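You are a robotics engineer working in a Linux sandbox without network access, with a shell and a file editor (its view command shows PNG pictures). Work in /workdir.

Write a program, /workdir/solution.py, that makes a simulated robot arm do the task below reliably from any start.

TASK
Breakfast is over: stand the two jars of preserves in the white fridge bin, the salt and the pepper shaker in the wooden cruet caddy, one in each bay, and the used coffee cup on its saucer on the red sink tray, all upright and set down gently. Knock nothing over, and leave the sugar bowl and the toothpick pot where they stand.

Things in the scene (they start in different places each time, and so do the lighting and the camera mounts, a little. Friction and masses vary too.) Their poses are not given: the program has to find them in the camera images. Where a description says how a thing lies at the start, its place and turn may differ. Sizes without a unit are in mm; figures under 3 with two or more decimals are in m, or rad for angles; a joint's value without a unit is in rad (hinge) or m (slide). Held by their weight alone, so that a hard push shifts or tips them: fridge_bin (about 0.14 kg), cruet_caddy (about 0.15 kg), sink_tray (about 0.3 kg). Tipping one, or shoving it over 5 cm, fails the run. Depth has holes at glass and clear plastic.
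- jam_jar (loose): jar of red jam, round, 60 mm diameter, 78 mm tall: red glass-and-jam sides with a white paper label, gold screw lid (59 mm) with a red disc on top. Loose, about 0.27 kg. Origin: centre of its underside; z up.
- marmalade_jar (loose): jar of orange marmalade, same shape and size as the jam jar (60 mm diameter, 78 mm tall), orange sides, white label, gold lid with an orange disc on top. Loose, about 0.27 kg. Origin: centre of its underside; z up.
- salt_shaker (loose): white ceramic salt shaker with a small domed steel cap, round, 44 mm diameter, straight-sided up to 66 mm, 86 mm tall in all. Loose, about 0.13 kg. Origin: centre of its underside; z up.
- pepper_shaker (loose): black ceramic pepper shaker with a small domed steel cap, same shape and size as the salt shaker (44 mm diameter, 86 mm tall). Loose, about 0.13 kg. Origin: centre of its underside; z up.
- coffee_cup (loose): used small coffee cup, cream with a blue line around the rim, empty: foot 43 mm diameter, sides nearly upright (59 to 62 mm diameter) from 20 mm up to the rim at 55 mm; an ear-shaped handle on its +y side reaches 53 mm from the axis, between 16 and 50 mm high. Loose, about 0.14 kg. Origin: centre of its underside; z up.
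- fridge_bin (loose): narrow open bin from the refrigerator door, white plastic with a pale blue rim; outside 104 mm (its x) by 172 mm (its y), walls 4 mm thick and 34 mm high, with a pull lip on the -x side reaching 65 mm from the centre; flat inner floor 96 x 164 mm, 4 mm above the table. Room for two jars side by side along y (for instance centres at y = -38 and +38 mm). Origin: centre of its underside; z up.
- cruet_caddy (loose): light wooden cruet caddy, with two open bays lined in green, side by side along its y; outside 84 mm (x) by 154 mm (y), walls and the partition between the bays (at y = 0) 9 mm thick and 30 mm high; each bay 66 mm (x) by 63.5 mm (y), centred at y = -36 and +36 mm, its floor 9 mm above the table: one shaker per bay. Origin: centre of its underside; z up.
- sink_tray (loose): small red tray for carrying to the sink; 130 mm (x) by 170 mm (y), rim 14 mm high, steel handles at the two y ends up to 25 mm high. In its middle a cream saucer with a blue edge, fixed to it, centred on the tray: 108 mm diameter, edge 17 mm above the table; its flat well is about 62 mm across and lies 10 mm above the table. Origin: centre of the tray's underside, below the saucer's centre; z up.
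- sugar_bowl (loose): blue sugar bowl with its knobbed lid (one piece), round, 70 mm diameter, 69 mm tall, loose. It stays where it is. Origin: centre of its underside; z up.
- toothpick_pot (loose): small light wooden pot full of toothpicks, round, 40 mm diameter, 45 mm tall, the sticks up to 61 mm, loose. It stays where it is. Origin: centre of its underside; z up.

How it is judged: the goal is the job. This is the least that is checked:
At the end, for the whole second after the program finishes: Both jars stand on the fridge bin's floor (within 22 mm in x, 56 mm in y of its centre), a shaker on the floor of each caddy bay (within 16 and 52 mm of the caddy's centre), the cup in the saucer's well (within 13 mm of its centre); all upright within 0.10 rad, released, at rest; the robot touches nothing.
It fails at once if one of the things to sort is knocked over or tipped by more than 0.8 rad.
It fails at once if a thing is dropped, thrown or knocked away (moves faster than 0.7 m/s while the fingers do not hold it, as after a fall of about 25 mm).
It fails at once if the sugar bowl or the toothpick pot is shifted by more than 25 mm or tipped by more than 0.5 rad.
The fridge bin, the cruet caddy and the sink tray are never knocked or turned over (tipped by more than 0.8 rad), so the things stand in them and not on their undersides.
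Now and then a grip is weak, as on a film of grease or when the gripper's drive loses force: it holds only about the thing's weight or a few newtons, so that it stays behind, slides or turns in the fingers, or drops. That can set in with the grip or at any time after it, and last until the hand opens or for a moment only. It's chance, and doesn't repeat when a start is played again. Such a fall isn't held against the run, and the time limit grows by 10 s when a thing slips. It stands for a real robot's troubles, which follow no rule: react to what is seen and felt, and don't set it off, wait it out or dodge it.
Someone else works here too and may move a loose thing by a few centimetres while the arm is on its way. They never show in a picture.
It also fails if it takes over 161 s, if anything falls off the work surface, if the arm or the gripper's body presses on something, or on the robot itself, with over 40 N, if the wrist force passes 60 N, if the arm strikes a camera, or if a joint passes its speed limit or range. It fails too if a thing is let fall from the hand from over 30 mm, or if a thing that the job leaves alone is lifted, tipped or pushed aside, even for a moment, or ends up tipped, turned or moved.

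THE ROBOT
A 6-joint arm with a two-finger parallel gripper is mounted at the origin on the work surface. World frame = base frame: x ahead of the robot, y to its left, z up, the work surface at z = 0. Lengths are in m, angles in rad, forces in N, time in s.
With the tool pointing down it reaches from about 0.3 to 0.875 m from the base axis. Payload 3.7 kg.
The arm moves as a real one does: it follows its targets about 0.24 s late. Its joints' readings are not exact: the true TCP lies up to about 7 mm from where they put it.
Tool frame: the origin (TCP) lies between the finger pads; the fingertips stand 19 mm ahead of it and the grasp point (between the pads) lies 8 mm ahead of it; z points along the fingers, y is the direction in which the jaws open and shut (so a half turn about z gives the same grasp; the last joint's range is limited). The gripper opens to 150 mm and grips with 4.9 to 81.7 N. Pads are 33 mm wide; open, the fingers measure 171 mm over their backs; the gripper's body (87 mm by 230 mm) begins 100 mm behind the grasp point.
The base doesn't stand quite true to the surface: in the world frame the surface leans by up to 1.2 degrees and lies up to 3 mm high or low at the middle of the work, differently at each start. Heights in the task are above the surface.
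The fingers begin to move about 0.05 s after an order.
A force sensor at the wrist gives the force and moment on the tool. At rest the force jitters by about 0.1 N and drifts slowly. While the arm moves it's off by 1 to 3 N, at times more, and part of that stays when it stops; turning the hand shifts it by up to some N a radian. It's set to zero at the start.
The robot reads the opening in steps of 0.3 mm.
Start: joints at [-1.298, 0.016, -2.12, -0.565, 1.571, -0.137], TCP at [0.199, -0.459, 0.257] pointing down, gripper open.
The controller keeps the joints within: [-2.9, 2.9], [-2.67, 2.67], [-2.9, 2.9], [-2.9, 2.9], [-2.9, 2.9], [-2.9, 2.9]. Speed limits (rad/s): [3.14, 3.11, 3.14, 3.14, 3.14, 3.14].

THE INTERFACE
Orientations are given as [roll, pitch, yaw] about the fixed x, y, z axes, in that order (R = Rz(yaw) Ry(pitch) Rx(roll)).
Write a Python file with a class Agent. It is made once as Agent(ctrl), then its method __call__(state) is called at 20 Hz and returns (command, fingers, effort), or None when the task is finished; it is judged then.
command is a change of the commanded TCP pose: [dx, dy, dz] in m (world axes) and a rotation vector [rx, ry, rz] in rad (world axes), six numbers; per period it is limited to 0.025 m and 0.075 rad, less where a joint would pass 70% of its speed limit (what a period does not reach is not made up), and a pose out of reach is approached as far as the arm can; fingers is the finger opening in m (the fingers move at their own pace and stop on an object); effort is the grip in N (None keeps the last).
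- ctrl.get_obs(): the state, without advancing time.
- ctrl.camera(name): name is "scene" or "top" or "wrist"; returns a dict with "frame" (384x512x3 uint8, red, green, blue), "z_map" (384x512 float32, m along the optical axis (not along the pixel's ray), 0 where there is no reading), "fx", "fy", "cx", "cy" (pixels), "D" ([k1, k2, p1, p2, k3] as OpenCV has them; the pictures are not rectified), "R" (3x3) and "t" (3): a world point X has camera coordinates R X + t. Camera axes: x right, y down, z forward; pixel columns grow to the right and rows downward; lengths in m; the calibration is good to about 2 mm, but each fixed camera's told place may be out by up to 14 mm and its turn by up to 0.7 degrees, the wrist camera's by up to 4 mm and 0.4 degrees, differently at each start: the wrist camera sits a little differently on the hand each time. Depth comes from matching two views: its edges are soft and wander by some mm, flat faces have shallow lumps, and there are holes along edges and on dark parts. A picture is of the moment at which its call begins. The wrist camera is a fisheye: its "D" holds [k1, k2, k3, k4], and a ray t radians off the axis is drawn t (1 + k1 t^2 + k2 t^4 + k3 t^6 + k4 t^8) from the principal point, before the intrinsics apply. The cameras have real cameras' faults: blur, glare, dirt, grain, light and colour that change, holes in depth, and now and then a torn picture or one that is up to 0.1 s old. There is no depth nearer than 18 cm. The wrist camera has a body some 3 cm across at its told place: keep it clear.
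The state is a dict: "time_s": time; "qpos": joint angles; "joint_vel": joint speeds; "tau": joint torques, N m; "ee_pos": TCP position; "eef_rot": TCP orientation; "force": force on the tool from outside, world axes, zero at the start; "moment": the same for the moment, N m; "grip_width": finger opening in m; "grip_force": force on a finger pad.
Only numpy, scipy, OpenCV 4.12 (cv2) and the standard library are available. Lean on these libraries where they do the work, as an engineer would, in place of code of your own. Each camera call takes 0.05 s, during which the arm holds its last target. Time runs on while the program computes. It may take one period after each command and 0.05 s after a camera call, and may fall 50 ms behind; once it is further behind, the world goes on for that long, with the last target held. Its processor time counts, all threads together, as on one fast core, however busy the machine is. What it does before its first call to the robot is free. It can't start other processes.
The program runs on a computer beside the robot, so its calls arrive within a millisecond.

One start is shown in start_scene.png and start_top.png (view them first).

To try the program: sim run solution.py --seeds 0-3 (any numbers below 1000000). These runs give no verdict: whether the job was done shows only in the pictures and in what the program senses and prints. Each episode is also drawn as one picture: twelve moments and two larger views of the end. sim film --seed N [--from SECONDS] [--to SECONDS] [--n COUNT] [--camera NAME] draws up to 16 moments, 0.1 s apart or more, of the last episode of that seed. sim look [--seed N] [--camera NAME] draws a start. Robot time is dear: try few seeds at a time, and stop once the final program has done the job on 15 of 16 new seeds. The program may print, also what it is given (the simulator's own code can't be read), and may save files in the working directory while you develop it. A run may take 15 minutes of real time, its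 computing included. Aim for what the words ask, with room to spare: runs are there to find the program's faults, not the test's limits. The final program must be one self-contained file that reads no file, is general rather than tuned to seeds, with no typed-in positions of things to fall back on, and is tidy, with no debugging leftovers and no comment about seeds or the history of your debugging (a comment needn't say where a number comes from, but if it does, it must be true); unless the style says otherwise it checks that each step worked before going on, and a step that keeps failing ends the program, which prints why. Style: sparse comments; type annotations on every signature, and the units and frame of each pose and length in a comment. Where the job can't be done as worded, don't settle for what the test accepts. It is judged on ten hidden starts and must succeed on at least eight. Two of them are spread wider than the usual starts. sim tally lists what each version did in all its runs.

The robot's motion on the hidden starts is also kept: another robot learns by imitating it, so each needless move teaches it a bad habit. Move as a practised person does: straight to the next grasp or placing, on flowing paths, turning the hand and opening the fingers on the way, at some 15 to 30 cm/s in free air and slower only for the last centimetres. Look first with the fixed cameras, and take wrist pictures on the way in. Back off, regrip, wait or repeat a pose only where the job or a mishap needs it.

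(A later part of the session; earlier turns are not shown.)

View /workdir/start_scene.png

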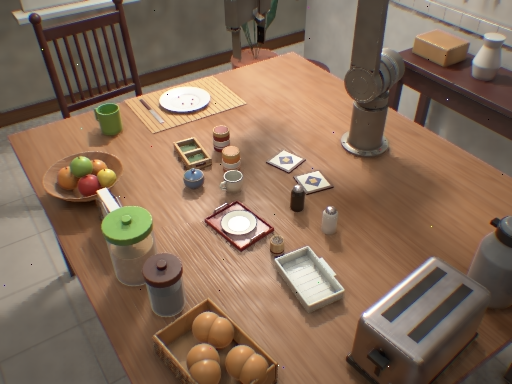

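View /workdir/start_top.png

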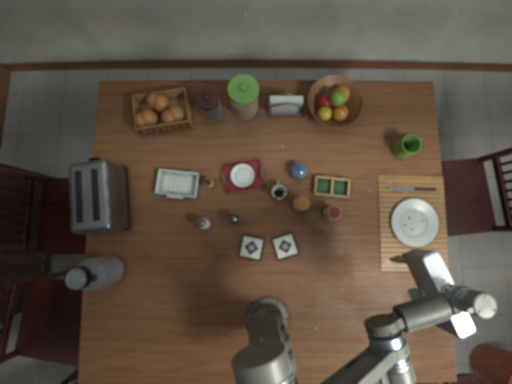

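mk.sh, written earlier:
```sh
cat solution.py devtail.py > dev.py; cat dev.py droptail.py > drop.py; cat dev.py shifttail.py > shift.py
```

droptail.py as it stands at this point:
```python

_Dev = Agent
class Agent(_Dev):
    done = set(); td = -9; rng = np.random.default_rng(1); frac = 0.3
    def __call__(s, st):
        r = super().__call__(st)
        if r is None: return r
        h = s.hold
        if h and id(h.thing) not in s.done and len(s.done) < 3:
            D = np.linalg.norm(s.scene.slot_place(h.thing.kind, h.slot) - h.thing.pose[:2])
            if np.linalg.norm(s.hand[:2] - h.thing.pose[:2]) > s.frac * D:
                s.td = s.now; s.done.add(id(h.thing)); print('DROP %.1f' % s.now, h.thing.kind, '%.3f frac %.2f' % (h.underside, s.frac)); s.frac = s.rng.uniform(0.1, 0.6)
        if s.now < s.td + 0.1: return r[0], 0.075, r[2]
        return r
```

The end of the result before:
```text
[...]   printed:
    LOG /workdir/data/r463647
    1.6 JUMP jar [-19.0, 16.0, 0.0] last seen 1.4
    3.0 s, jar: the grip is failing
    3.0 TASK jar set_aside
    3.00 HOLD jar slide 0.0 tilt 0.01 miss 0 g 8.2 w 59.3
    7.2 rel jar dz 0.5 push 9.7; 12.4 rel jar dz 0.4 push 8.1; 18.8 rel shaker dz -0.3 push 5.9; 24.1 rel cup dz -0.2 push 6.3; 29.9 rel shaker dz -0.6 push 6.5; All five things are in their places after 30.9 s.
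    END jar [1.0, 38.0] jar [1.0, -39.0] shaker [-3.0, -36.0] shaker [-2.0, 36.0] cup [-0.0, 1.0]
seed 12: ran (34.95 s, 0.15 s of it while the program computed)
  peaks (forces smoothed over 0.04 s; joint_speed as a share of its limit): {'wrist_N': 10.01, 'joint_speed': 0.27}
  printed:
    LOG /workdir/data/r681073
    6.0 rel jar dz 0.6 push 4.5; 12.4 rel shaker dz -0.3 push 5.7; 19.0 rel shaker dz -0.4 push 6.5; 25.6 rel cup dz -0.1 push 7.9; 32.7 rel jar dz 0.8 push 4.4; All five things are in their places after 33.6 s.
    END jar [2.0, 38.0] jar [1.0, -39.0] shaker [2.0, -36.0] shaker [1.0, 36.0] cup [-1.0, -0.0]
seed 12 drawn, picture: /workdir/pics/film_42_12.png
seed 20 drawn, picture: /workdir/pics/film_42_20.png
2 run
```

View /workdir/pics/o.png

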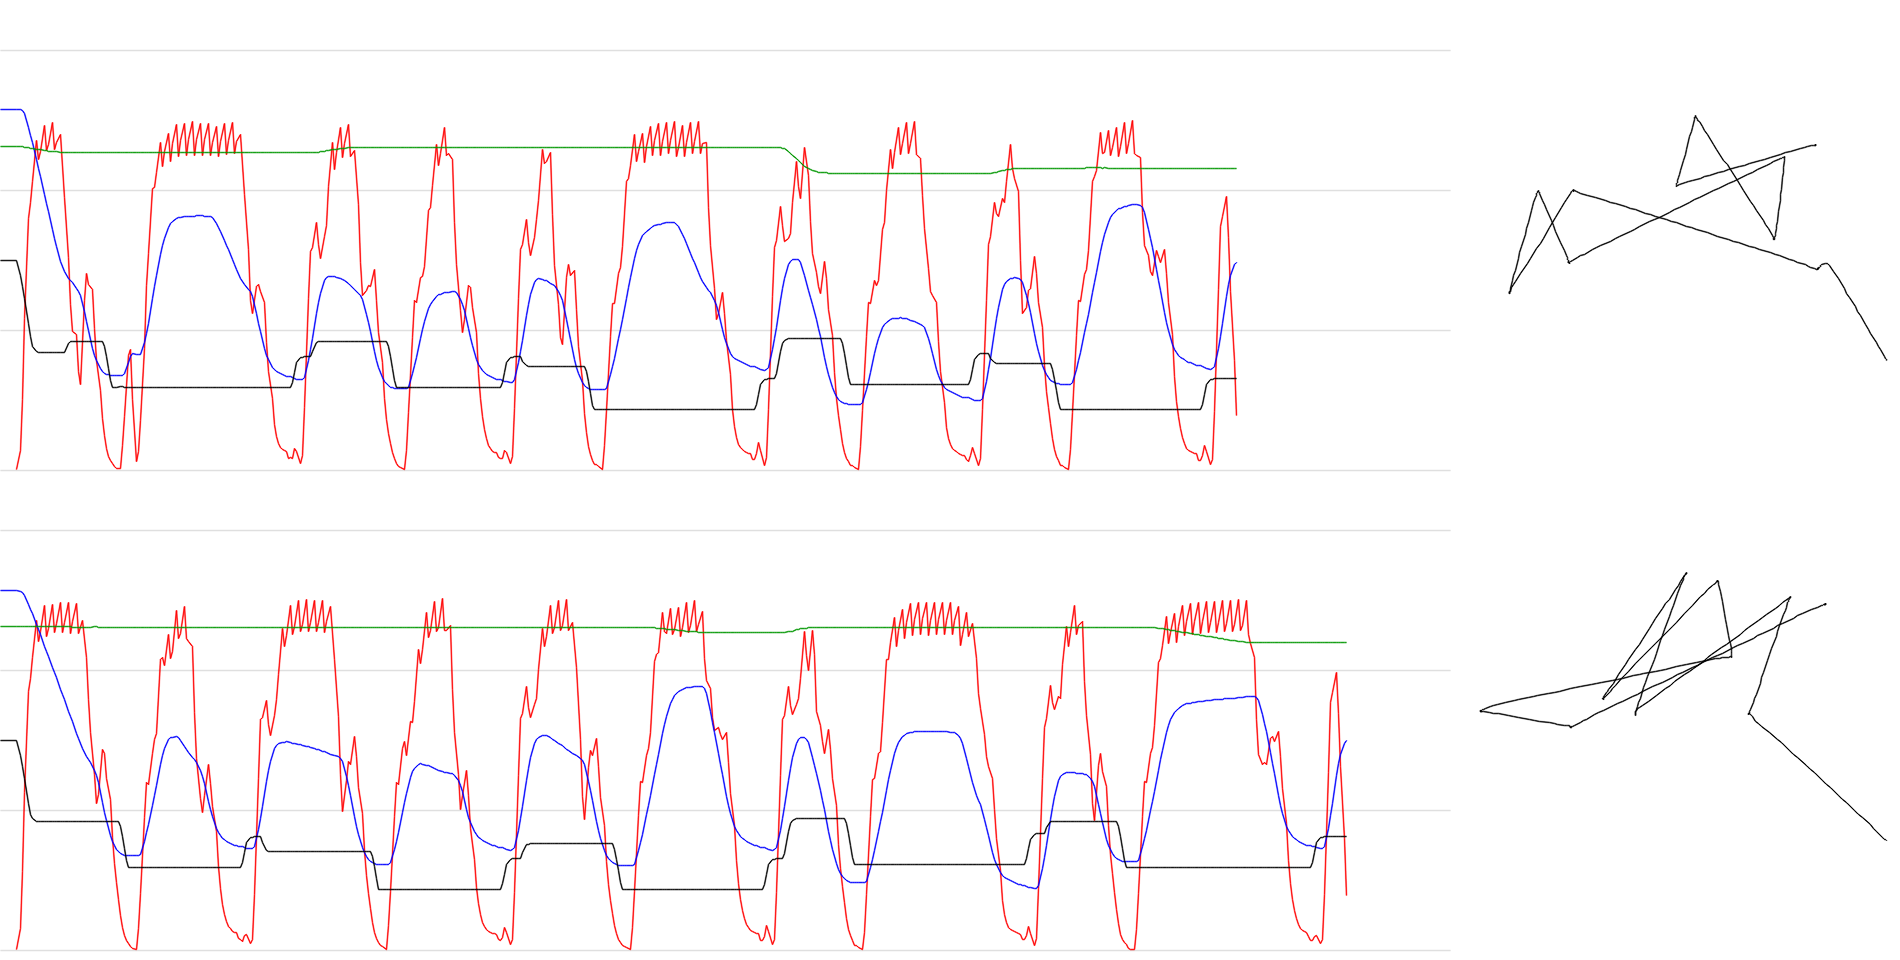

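```bash
cd /workdir; sed -i "s/if h and id(h.thing)/if h and h.thing.kind == 'cup' and id(h.thing)/; s/frac = 0.3/frac = 0.22/" droptail.py; sh mk.sh; sim run drop.py --seeds 12,10 | grep -v "HOLD\|JUMP"
```

```text
seed 12: ran (65.17 s, 0.22 s of it while the program computed)
  peaks (forces smoothed over 0.04 s; joint_speed as a share of its limit): {'wrist_N': 11.6, 'joint_speed': 0.42}
  printed:
    LOG /workdir/data/r96618
    6.0 rel jar dz 0.6 push 4.3; 12.5 rel shaker dz -0.3 push 5.9; 19.1 rel shaker dz -0.4 push 5.6; 21.6 s, cup: the grip is failing
    21.6 TASK cup set_aside
    22.7 rel cup dz -1.0 push -0.2; 23.8 s, cup: the grip is failing
    23.8 TASK cup set_aside
    DROP 25.4 cup 0.093 frac 0.22
    25.6 s, cup: the grip is failing
    25.6 TASK cup set_aside
    26.0 s, cup: it slipped out of the fingers
    26.0 TASK cup look_for
    26.8 TASK cup stand_up
    36.3 TASK cup look_for
    36.6 TASK cup stand_up
    47.1 TASK hand straighten
    49.9 TASK cup look_for
    55.7 rel cup dz -0.2 push 3.3; 62.9 rel jar dz 0.5 push 5.9; All five things are in their places after 63.9 s.
    END jar [1.0, 36.0] jar [1.0, -39.0] shaker [2.0, -36.0] shaker [2.0, 36.0] cup [0.0, 3.0]
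seed 10: ran (35.21 s, 0.21 s of it while the program computed)
  peaks (forces smoothed over 0.04 s; joint_speed as a share of its limit): {'wrist_N': 7.53, 'joint_speed': 0.29}
  printed:
    LOG /workdir/data/r187431
    5.2 rel jar dz 0.9 push 6.8; 10.2 rel shaker dz -0.1 push 5.5; DROP 14.2 cup 0.102 frac 0.22
    14.3 s, cup: the grip is failing
    14.3 TASK cup set_aside
    14.8 s, cup: it slipped out of the fingers
    14.8 TASK cup look_for
    20.2 rel shaker dz -0.0 push 6.0; 26.0 rel cup dz 0.0 push 3.5; 33.0 rel jar dz 1.1 push 7.2; All five things are in their places after 33.9 s.
    END jar [2.0, -39.0] jar [1.0, 39.0] shaker [-2.0, 36.0] shaker [-2.0, -36.0] cup [2.0, -0.0]
seed 10 drawn, picture: /workdir/pics/film_44_10.png
seed 12 drawn, picture: /workdir/pics/film_44_12.png
2 run
```

```bash
cd /workdir; python3 - <<'E'
import ast
t=ast.parse(open('solution.py').read())
for n in ast.walk(t):
    if isinstance(n,ast.FunctionDef) and (n.returns is None or any(a.annotation is None and a.arg!='self' for a in n.args.args)): print('unannotated',n.name)
import re,collections
src=open('solution.py').read()
names=[n.name for n in ast.walk(t) if isinstance(n,(ast.FunctionDef,ast.ClassDef))]+[x.id for n in t.body if isinstance(n,ast.Assign) for x in ast.walk(n.targets[0]) if isinstance(x,ast.Name)]
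print('unused',[n for n in names if len(re.findall(r'\b'+n+r'\b',src))<2])
E
md5sum solution.py; sim run solution.py --seeds 1001-1008
```

```text
unused ['Agent', '__call__']
a494b4fe72fc7f123abcc2cf08ad0316  solution.py
seed 1001: ran (27.97 s, 0.17 s of it while the program computed)
  peaks (forces smoothed over 0.04 s; joint_speed as a share of its limit): {'wrist_N': 9.16, 'joint_speed': 0.27}; upsets: ['jam_jar was moved 31 mm at 6.3 s']
  printed:
    All five things are in their places after 26.7 s.
seed 1002: ran (33.27 s, 0.17 s of it while the program computed)
  peaks (forces smoothed over 0.04 s; joint_speed as a share of its limit): {'wrist_N': 8.74, 'joint_speed': 0.27}
  printed:
    All five things are in their places after 32.0 s.
seed 1003: ran (31.97 s, 0.17 s of it while the program computed)
  peaks (forces smoothed over 0.04 s; joint_speed as a share of its limit): {'wrist_N': 9.48, 'joint_speed': 0.36}; upsets: ['jam_jar was moved 34 mm at 1.1 s']
  printed:
    All five things are in their places after 30.7 s.
seed 1004: ran (33.32 s, 0.17 s of it while the program computed)
  peaks (forces smoothed over 0.04 s; joint_speed as a share of its limit): {'wrist_N': 9.14, 'joint_speed': 0.37}; upsets: ['jam_jar was moved 32 mm at 6.7 s']
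  printed:
    2.7 s, shaker: the grip is failing
    All five things are in their places after 32.0 s.
seed 1005: ran (31.78 s, 0.18 s of it while the program computed)
  peaks (forces smoothed over 0.04 s; joint_speed as a share of its limit): {'wrist_N': 11.58, 'joint_speed': 0.28}
  printed:
    All five things are in their places after 30.5 s.
seed 1006: ran (28.79 s, 0.29 s of it while the program computed)
  peaks (forces smoothed over 0.04 s; joint_speed as a share of its limit): {'wrist_N': 11.62, 'joint_speed': 0.3}; upsets: ['jam_jar was moved 27 mm at 8.6 s']
  printed:
    All five things are in their places after 27.5 s.
seed 1007: ran (33.89 s, 0.14 s of it while the program computed)
  peaks (forces smoothed over 0.04 s; joint_speed as a share of its limit): {'wrist_N': 8.55, 'joint_speed': 0.26}; upsets: ['jam_jar was moved 19 mm at 2.4 s']
  printed:
    3.3 s, shaker: the grip is failing
    3.6 s, shaker: it stayed behind
    All five things are in their places after 32.6 s.
seed 1008: ran (32.32 s, 0.17 s of it while the program computed)
  peaks (forces smoothed over 0.04 s; joint_speed as a share of its limit): {'wrist_N': 8.84, 'joint_speed': 0.23}; upsets: ['jam_jar was moved 19 mm at 1.4 s']
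  printed:
    25.8 s, shaker: the grip is failing
    26.2 s, shaker: it stayed behind
    All five things are in their places after 31.0 s.
seed 1001 drawn, picture: /workdir/pics/film_52_1001.png
seed 1002 drawn, picture: /workdir/pics/film_52_1002.png
seed 1003 drawn, picture: /workdir/pics/film_52_1003.png
seed 1004 drawn, picture: /workdir/pics/film_52_1004.png
seed 1005 drawn, picture: /workdir/pics/film_52_1005.png
seed 1006 drawn, picture: /workdir/pics/film_52_1006.png
seed 1007 drawn, picture: /workdir/pics/film_52_1007.png
seed 1008 drawn, picture: /workdir/pics/film_52_1008.png
8 run
```

```bash
cd /workdir; sim run solution.py --seeds 1009-1016 | grep -v drawn; cat > ends.py <<'E'
import cv2,glob,numpy as np,sys
for name,seeds in (('a',range(1001,1009)),('b',range(1009,1017))):
    ims=[]
    for s in seeds:
        im=cv2.imread(sorted(glob.glob(f'pics/film_*_{s}.png'))[-1])[675:,600:][130:320,130:450]
        im=cv2.resize(im,None,fx=3,fy=2.6,interpolation=cv2.INTER_CUBIC); cv2.putText(im,str(s),(5,25),0,0.9,(0,255,255),2); ims.append(im)
    cv2.imwrite(f'pics/end_{name}.png',np.vstack([np.hstack(ims[i*2:i*2+2]) for i in range(4)]))
E
python3 ends.py
```

View /workdir/pics/end_a.png

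View /workdir/pics/end_b.png

```text
seed 1009: ran (33.36 s, 0.16 s of it while the program computed)
  peaks (forces smoothed over 0.04 s; joint_speed as a share of its limit): {'wrist_N': 11.71, 'joint_speed': 0.34}; upsets: ['jam_jar was moved 32 mm at 4.1 s']
  printed:
    All five things are in their places after 32.1 s.
seed 1010: ran (34.04 s, 0.19 s of it while the program computed)
  peaks (forces smoothed over 0.04 s; joint_speed as a share of its limit): {'wrist_N': 8.11, 'joint_speed': 0.3}
  printed:
    All five things are in their places after 32.7 s.
seed 1011: ran (32.54 s, 0.14 s of it while the program computed)
  peaks (forces smoothed over 0.04 s; joint_speed as a share of its limit): {'wrist_N': 11.53, 'joint_speed': 0.28}; upsets: ['jam_jar was moved 32 mm at 5.7 s']
  printed:
    All five things are in their places after 31.2 s.
seed 1012: ran (32.42 s, 0.22 s of it while the program computed)
  peaks (forces smoothed over 0.04 s; joint_speed as a share of its limit): {'wrist_N': 8.32, 'joint_speed': 0.32}
  printed:
    All five things are in their places after 31.1 s.
seed 1013: ran (32.58 s, 0.13 s of it while the program computed)
  peaks (forces smoothed over 0.04 s; joint_speed as a share of its limit): {'wrist_N': 10.59, 'joint_speed': 0.35}; upsets: ['jam_jar was moved 30 mm at 3.6 s']
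  printed:
    17.2 s, cup: the grip is failing
    All five things are in their places after 31.3 s.
seed 1014: ran (32.61 s, 0.21 s of it while the program computed)
  peaks (forces smoothed over 0.04 s; joint_speed as a share of its limit): {'wrist_N': 11.61, 'joint_speed': 0.31}
  printed:
    14.0 s, jar: the grip is failing
    14.3 s, jar: it stayed behind
    All five things are in their places after 31.3 s.
seed 1015: ran (33.07 s, 0.12 s of it while the program computed)
  peaks (forces smoothed over 0.04 s; joint_speed as a share of its limit): {'wrist_N': 10.12, 'joint_speed': 0.25}; upsets: ['jam_jar was moved 29 mm at 1.8 s']
  printed:
    All five things are in their places after 31.8 s.
seed 1016: ran (32.04 s, 0.14 s of it while the program computed)
  peaks (forces smoothed over 0.04 s; joint_speed as a share of its limit): {'wrist_N': 10.93, 'joint_speed': 0.26}; upsets: ['jam_jar was moved 24 mm at 1.6 s']
  printed:
    All five things are in their places after 30.7 s.
8 run
```

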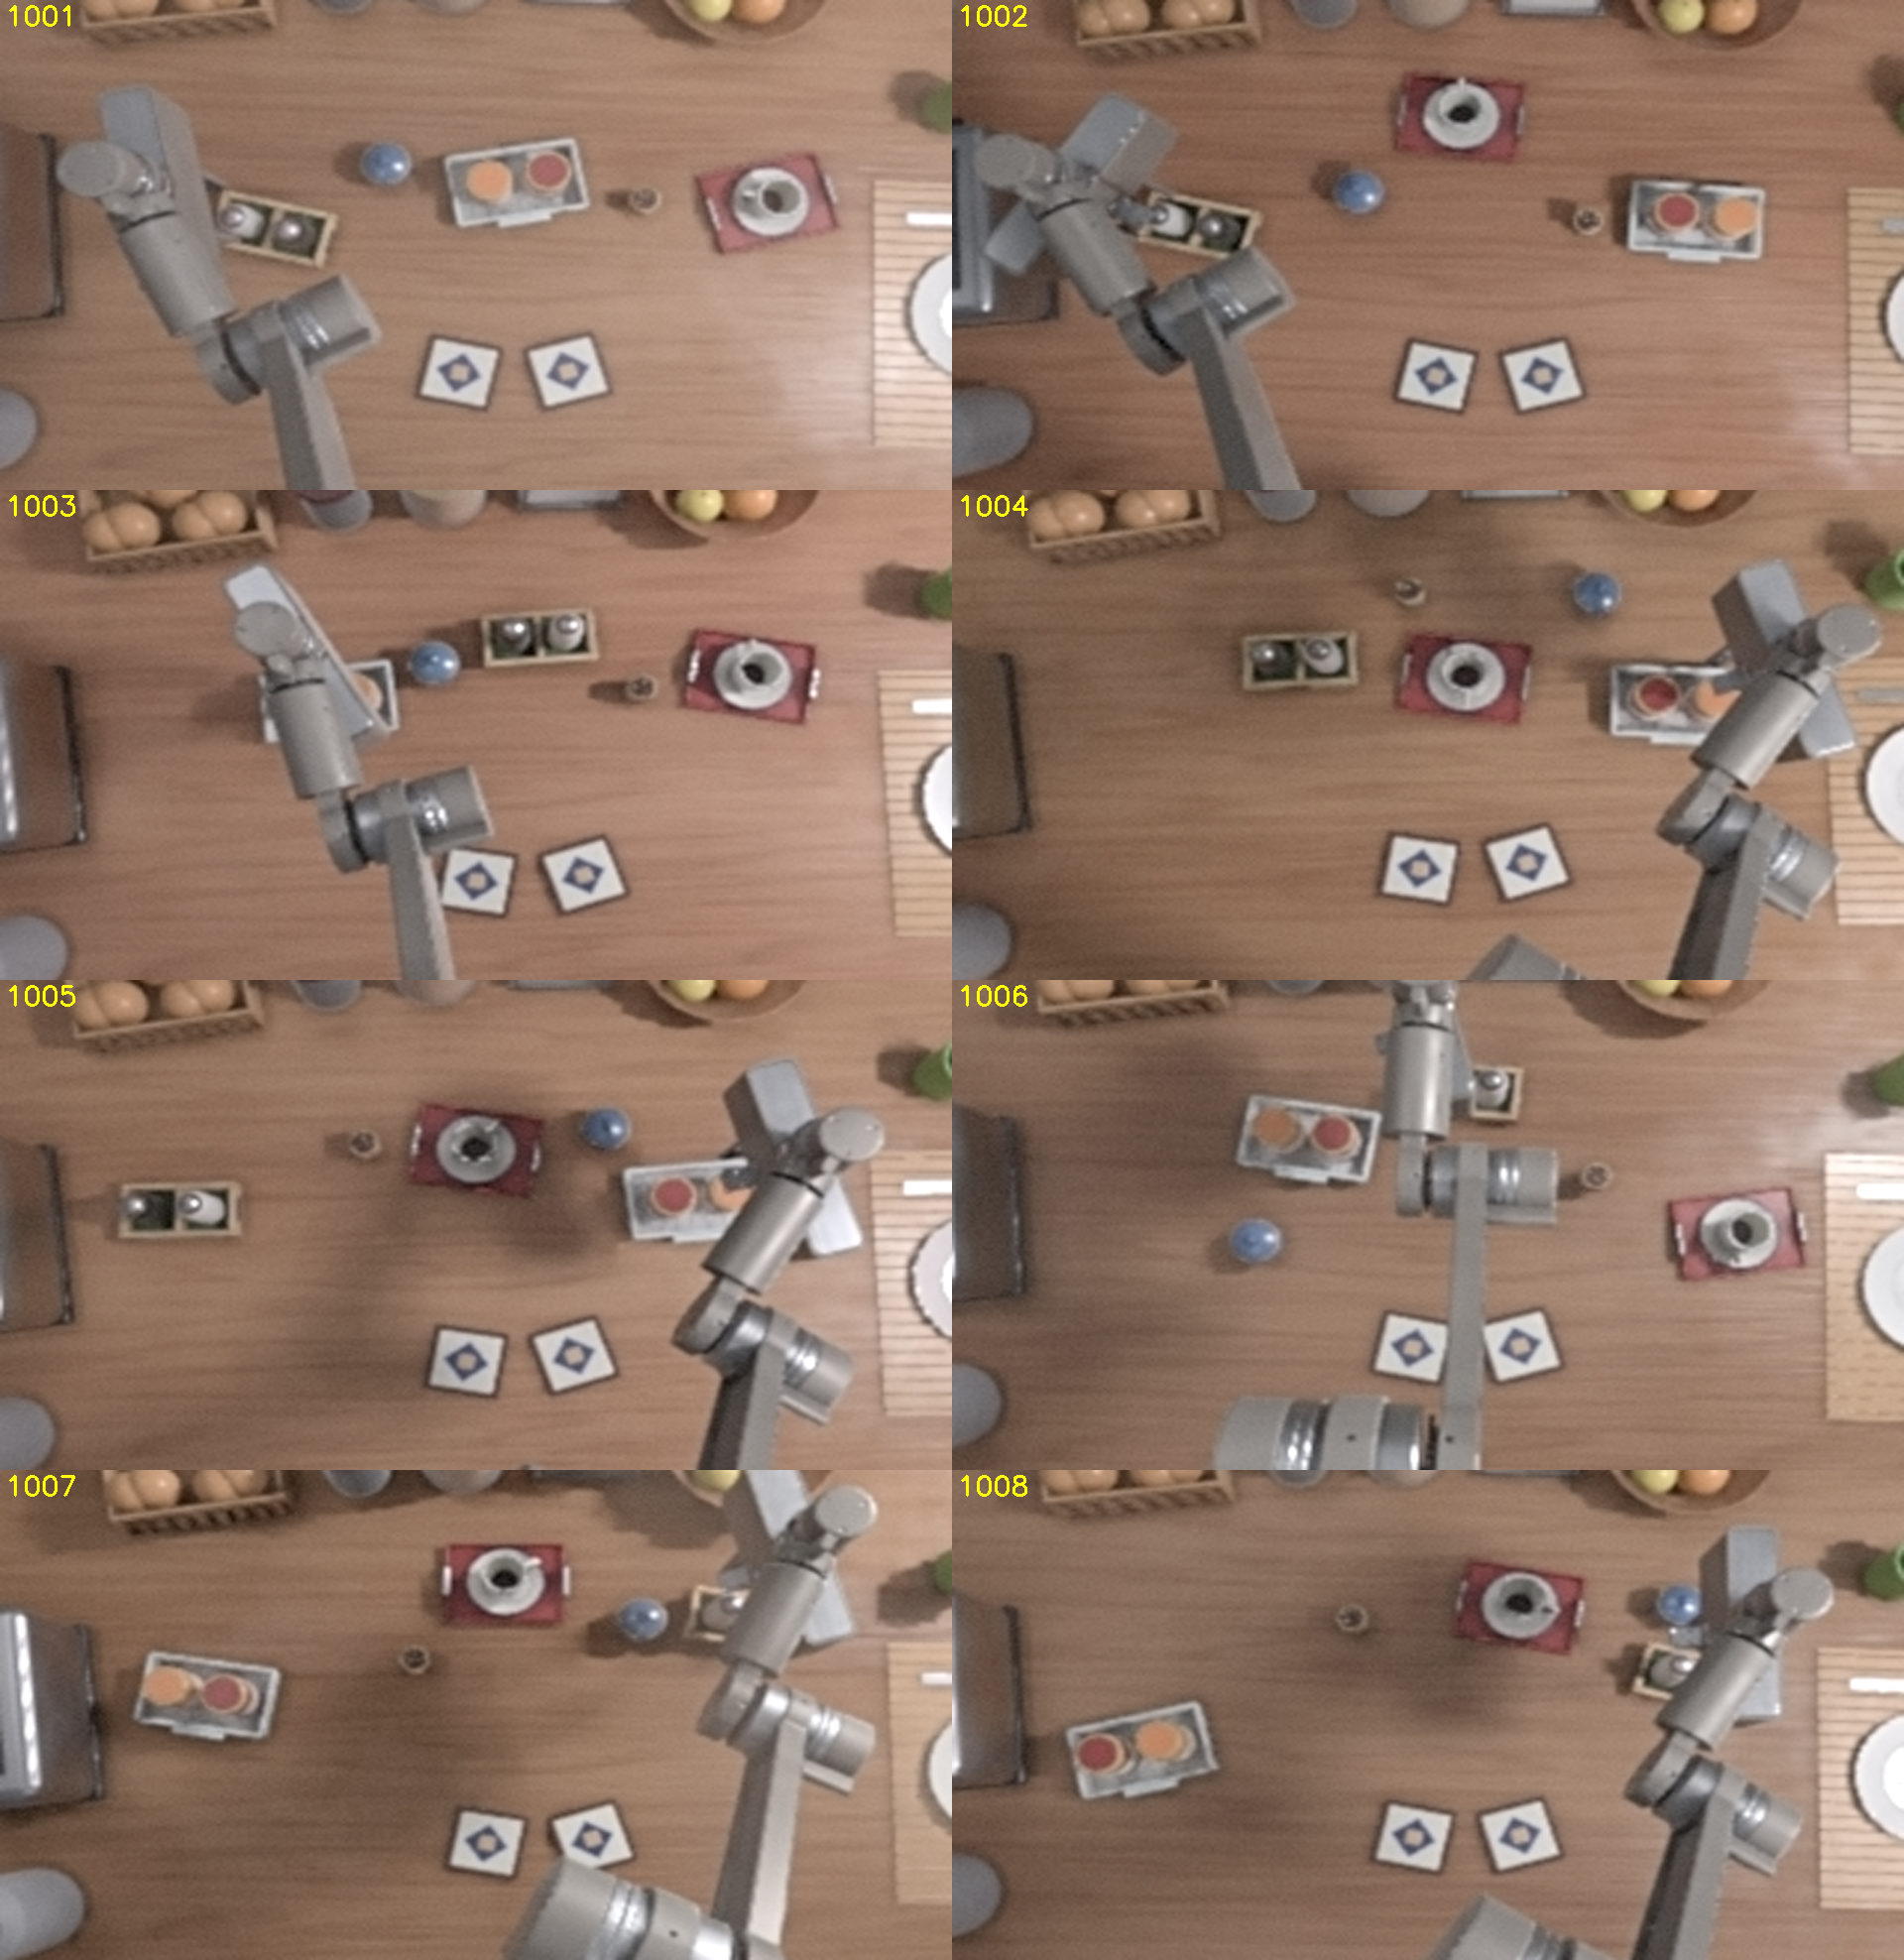

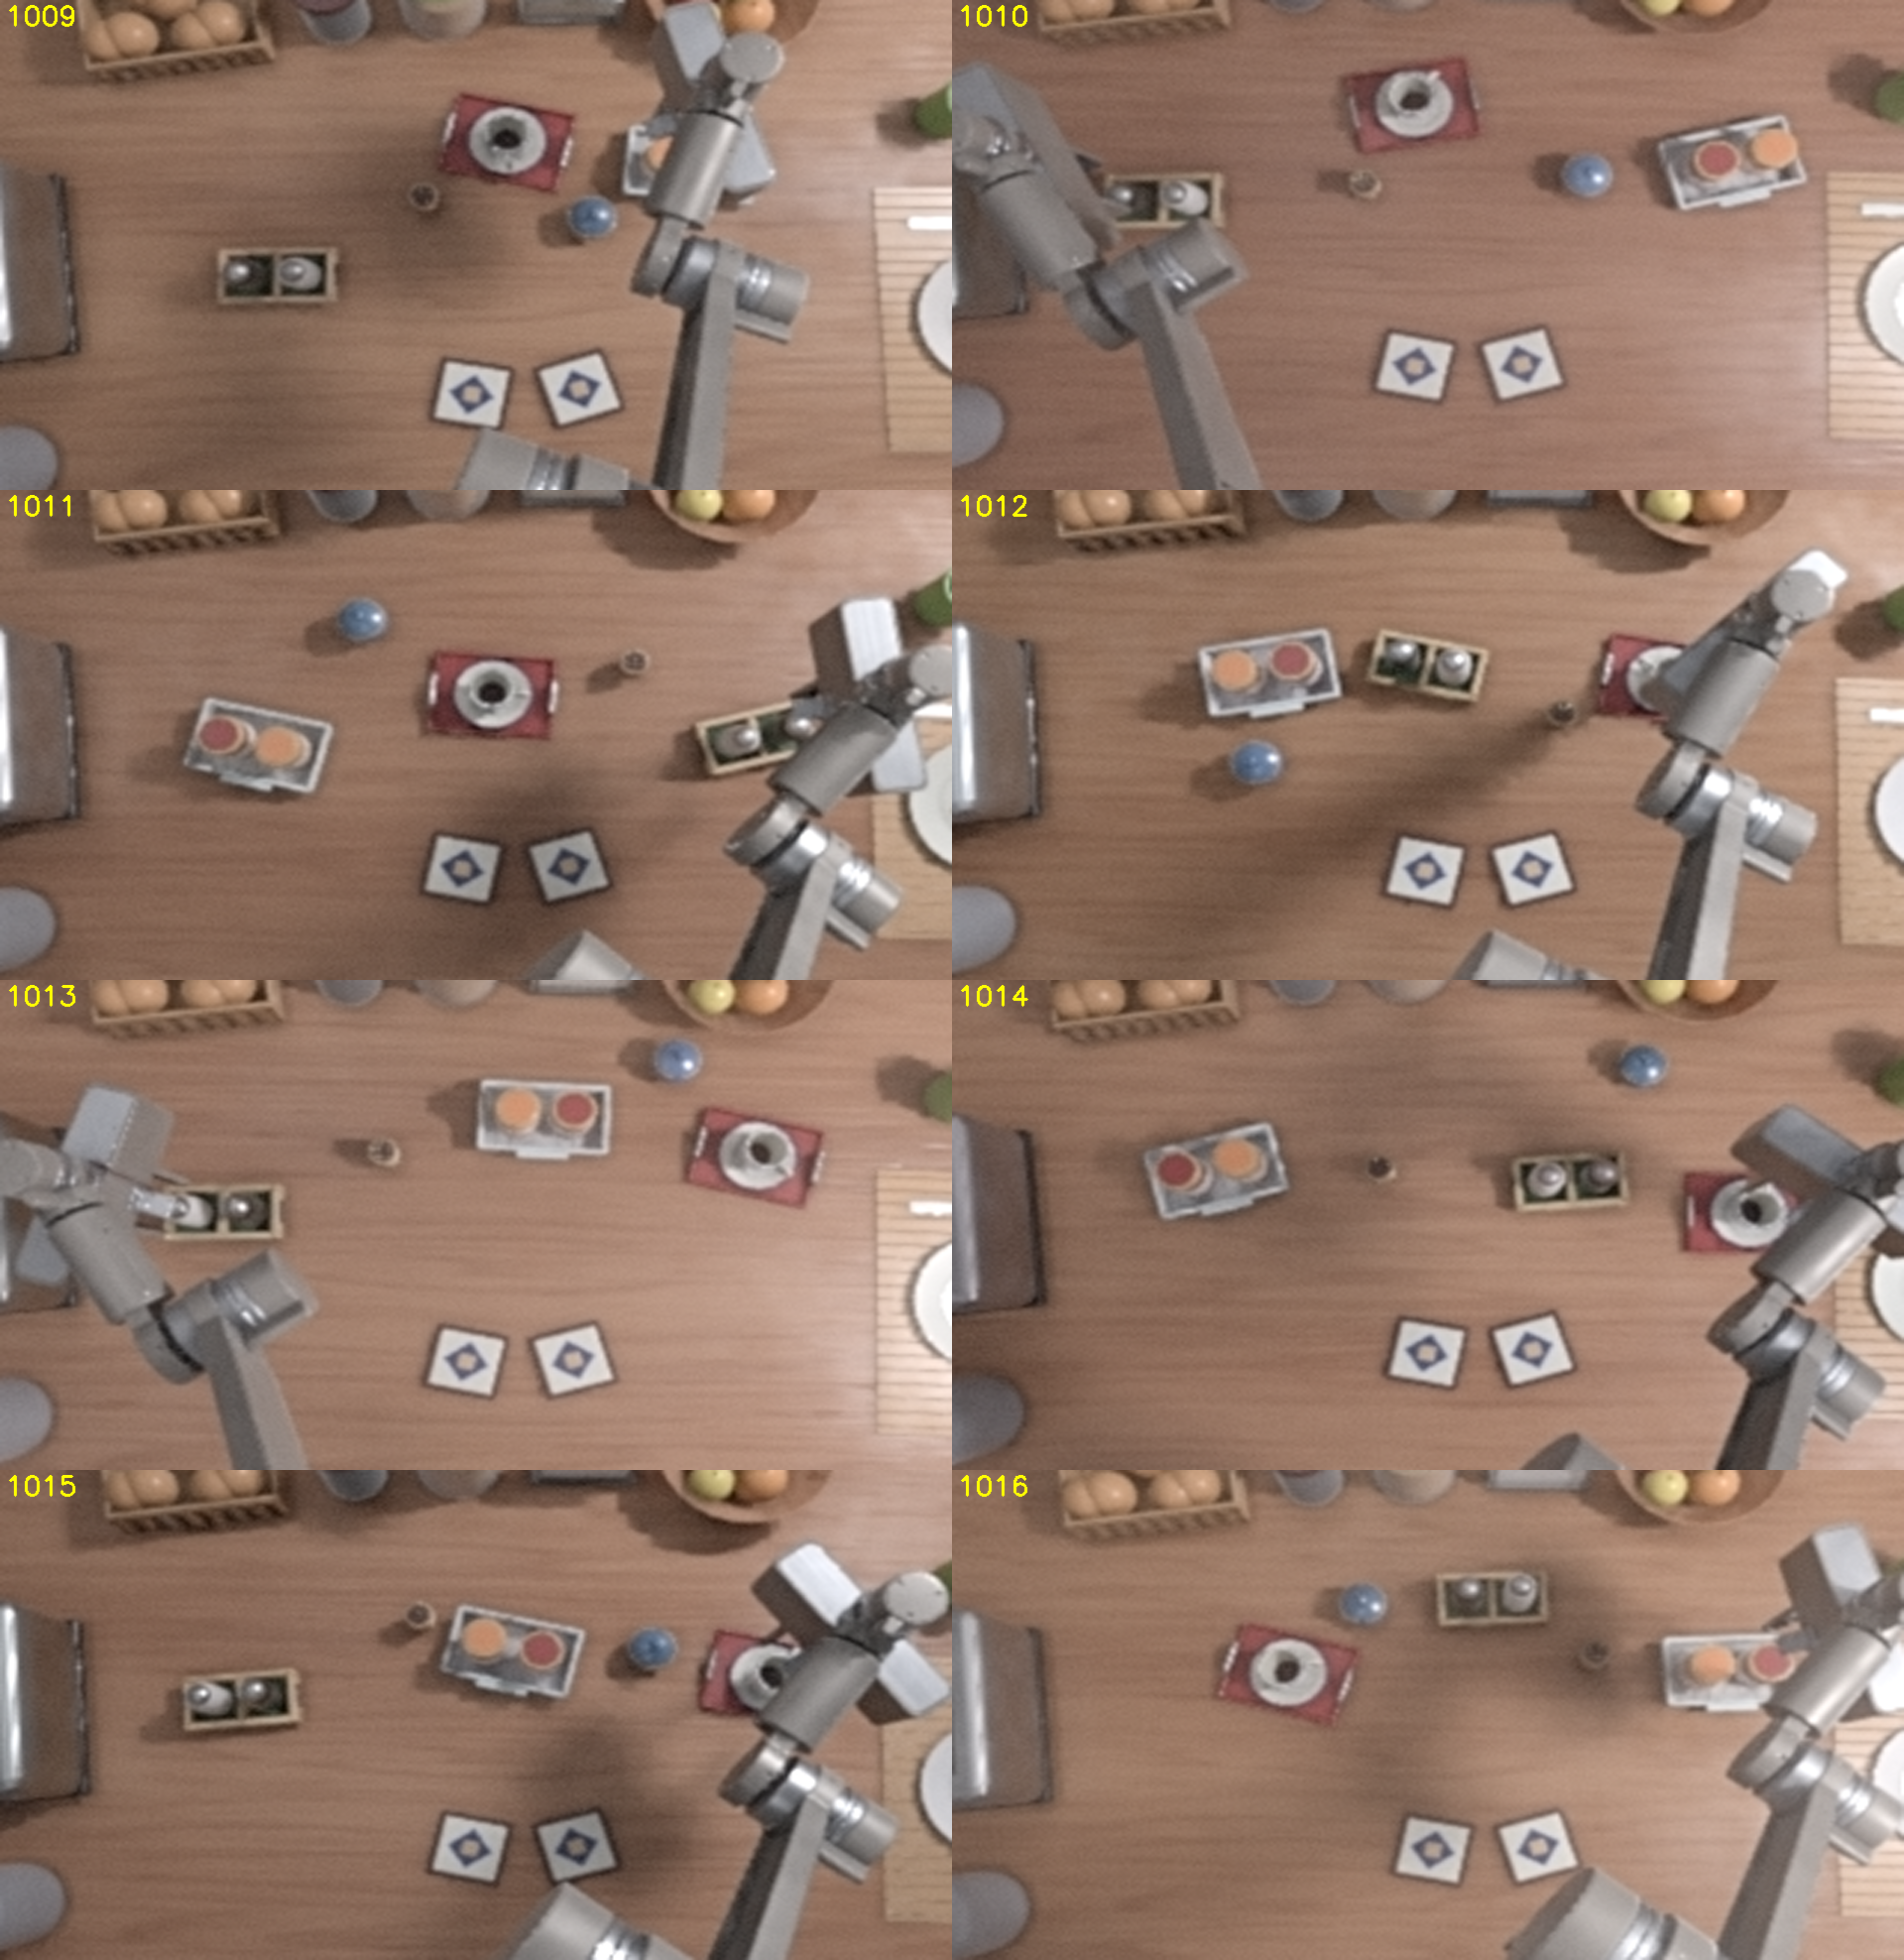

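```bash
cd /workdir && md5sum solution.py && sim tally | tail -40; ls; ls pics | grep -E '10(0|1)[0-9]'; python3 - <<'E'
import cv2,glob,numpy as np
ims=[]
for s in (1003,1006,1007,1008,1009,1012,1015):
    f=sorted(glob.glob(f'pics/film_*_{s}.png'))
    print(s,f)
    im=cv2.imread(f[-1])[675:,:600].copy()
    cv2.putText(im,str(s),(10,60),0,1.2,(0,255,255),3)
    ims.append(cv2.resize(im,(480,360)))
ims.append(np.zeros_like(ims[0]))
cv2.imwrite('pics/end_wrist.png',np.vstack([np.hstack(ims[:4]),np.hstack(ims[4:])]))
E
```

View /workdir/pics/end_wrist.png

```text
a494b4fe72fc7f123abcc2cf08ad0316  solution.py
versions 1-3: 13 runs
version 4, exp1.py: 1 runs, on seeds 0; peak wrist force 1 N, highest fall 0 mm, largest shift of a thing to be left alone 0 mm
version 5, dev.py: 1 runs, on seeds 0; peak wrist force 9 N, highest fall 0 mm, largest shift of a thing to be left alone 0 mm
version 6, dev.py: 6 runs, on seeds 1-6; peak wrist force 8 N, highest fall 0 mm, largest shift of a thing to be left alone 0 mm
version 7, dev.py: 8 runs, on seeds 7-14; peak wrist force 12 N, highest fall 0 mm, largest shift of a thing to be left alone 0 mm
version 8, drop.py: 1 runs, on seeds 7; peak wrist force 10 N, highest fall 25 mm, largest shift of a thing to be left alone 0 mm
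version 9, drop.py: 3 runs, on seeds 0,5,12; peak wrist force 61 N, highest fall 77 mm, largest shift of a thing to be left alone 0 mm
version 10, drop.py: 2 runs, on seeds 5,12; peak wrist force 36 N, highest fall 87 mm, largest shift of a thing to be left alone 0 mm
version 11, drop.py: 3 runs, on seeds 0,5,7; peak wrist force 13 N, highest fall 84 mm, largest shift of a thing to be left alone 3 mm
version 12, shift.py: 2 runs, on seeds 20-21; peak wrist force 9 N, highest fall 0 mm, largest shift of a thing to be left alone 0 mm
version 13, dev.py: 2 runs, on seeds 12,20; peak wrist force 10 N, highest fall 0 mm, largest shift of a thing to be left alone 0 mm
version 14, drop.py: 2 runs, on seeds 10,12; peak wrist force 12 N, highest fall 86 mm, largest shift of a thing to be left alone 0 mm
version 15, solution.py as it stands: 16 runs, on seeds 1001-1016; peak wrist force 12 N, highest fall 0 mm, largest shift of a thing to be left alone 0 mm
cap.log
cap.py
data
dev.py
devtail.py
drop.py
droptail.py
ends.py
exp1.py
kin.py
lg.py
mk.sh
o.log
pics
plot.py
shift.py
shifttail.py
solution.py
start_scene.png
start_top.png
t1.py
t2.py
t3.py
t4.py
t5.py
t6.py
t7.py
v2.py
v3.py
v4.py
v5.py
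viz.py
film_52_1001.png
film_52_1002.png
film_52_1003.png
film_52_1004.png
film_52_1005.png
film_52_1006.png
film_52_1007.png
film_52_1008.png
film_60_1009.png
film_60_1010.png
film_60_1011.png
film_60_1012.png
film_60_1013.png
film_60_1014.png
film_60_1015.png
film_60_1016.png
1003 ['pics/film_52_1003.png']
1006 ['pics/film_52_1006.png']
1007 ['pics/film_52_1007.png']
1008 ['pics/film_52_1008.png']
1009 ['pics/film_60_1009.png']
1012 ['pics/film_60_1012.png']
1015 ['pics/film_60_1015.png']
```

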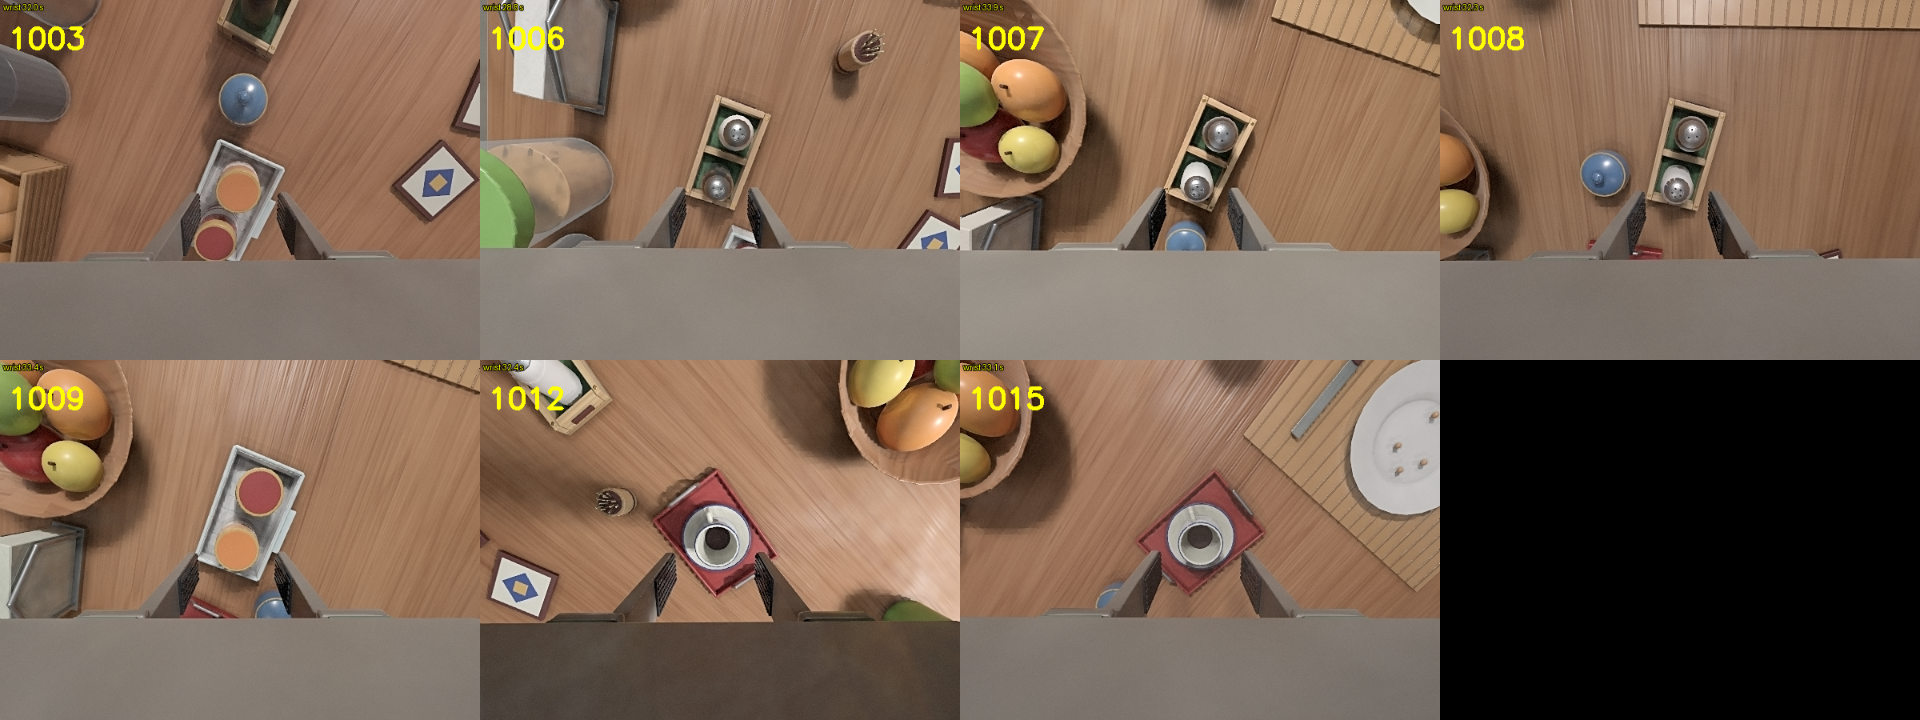

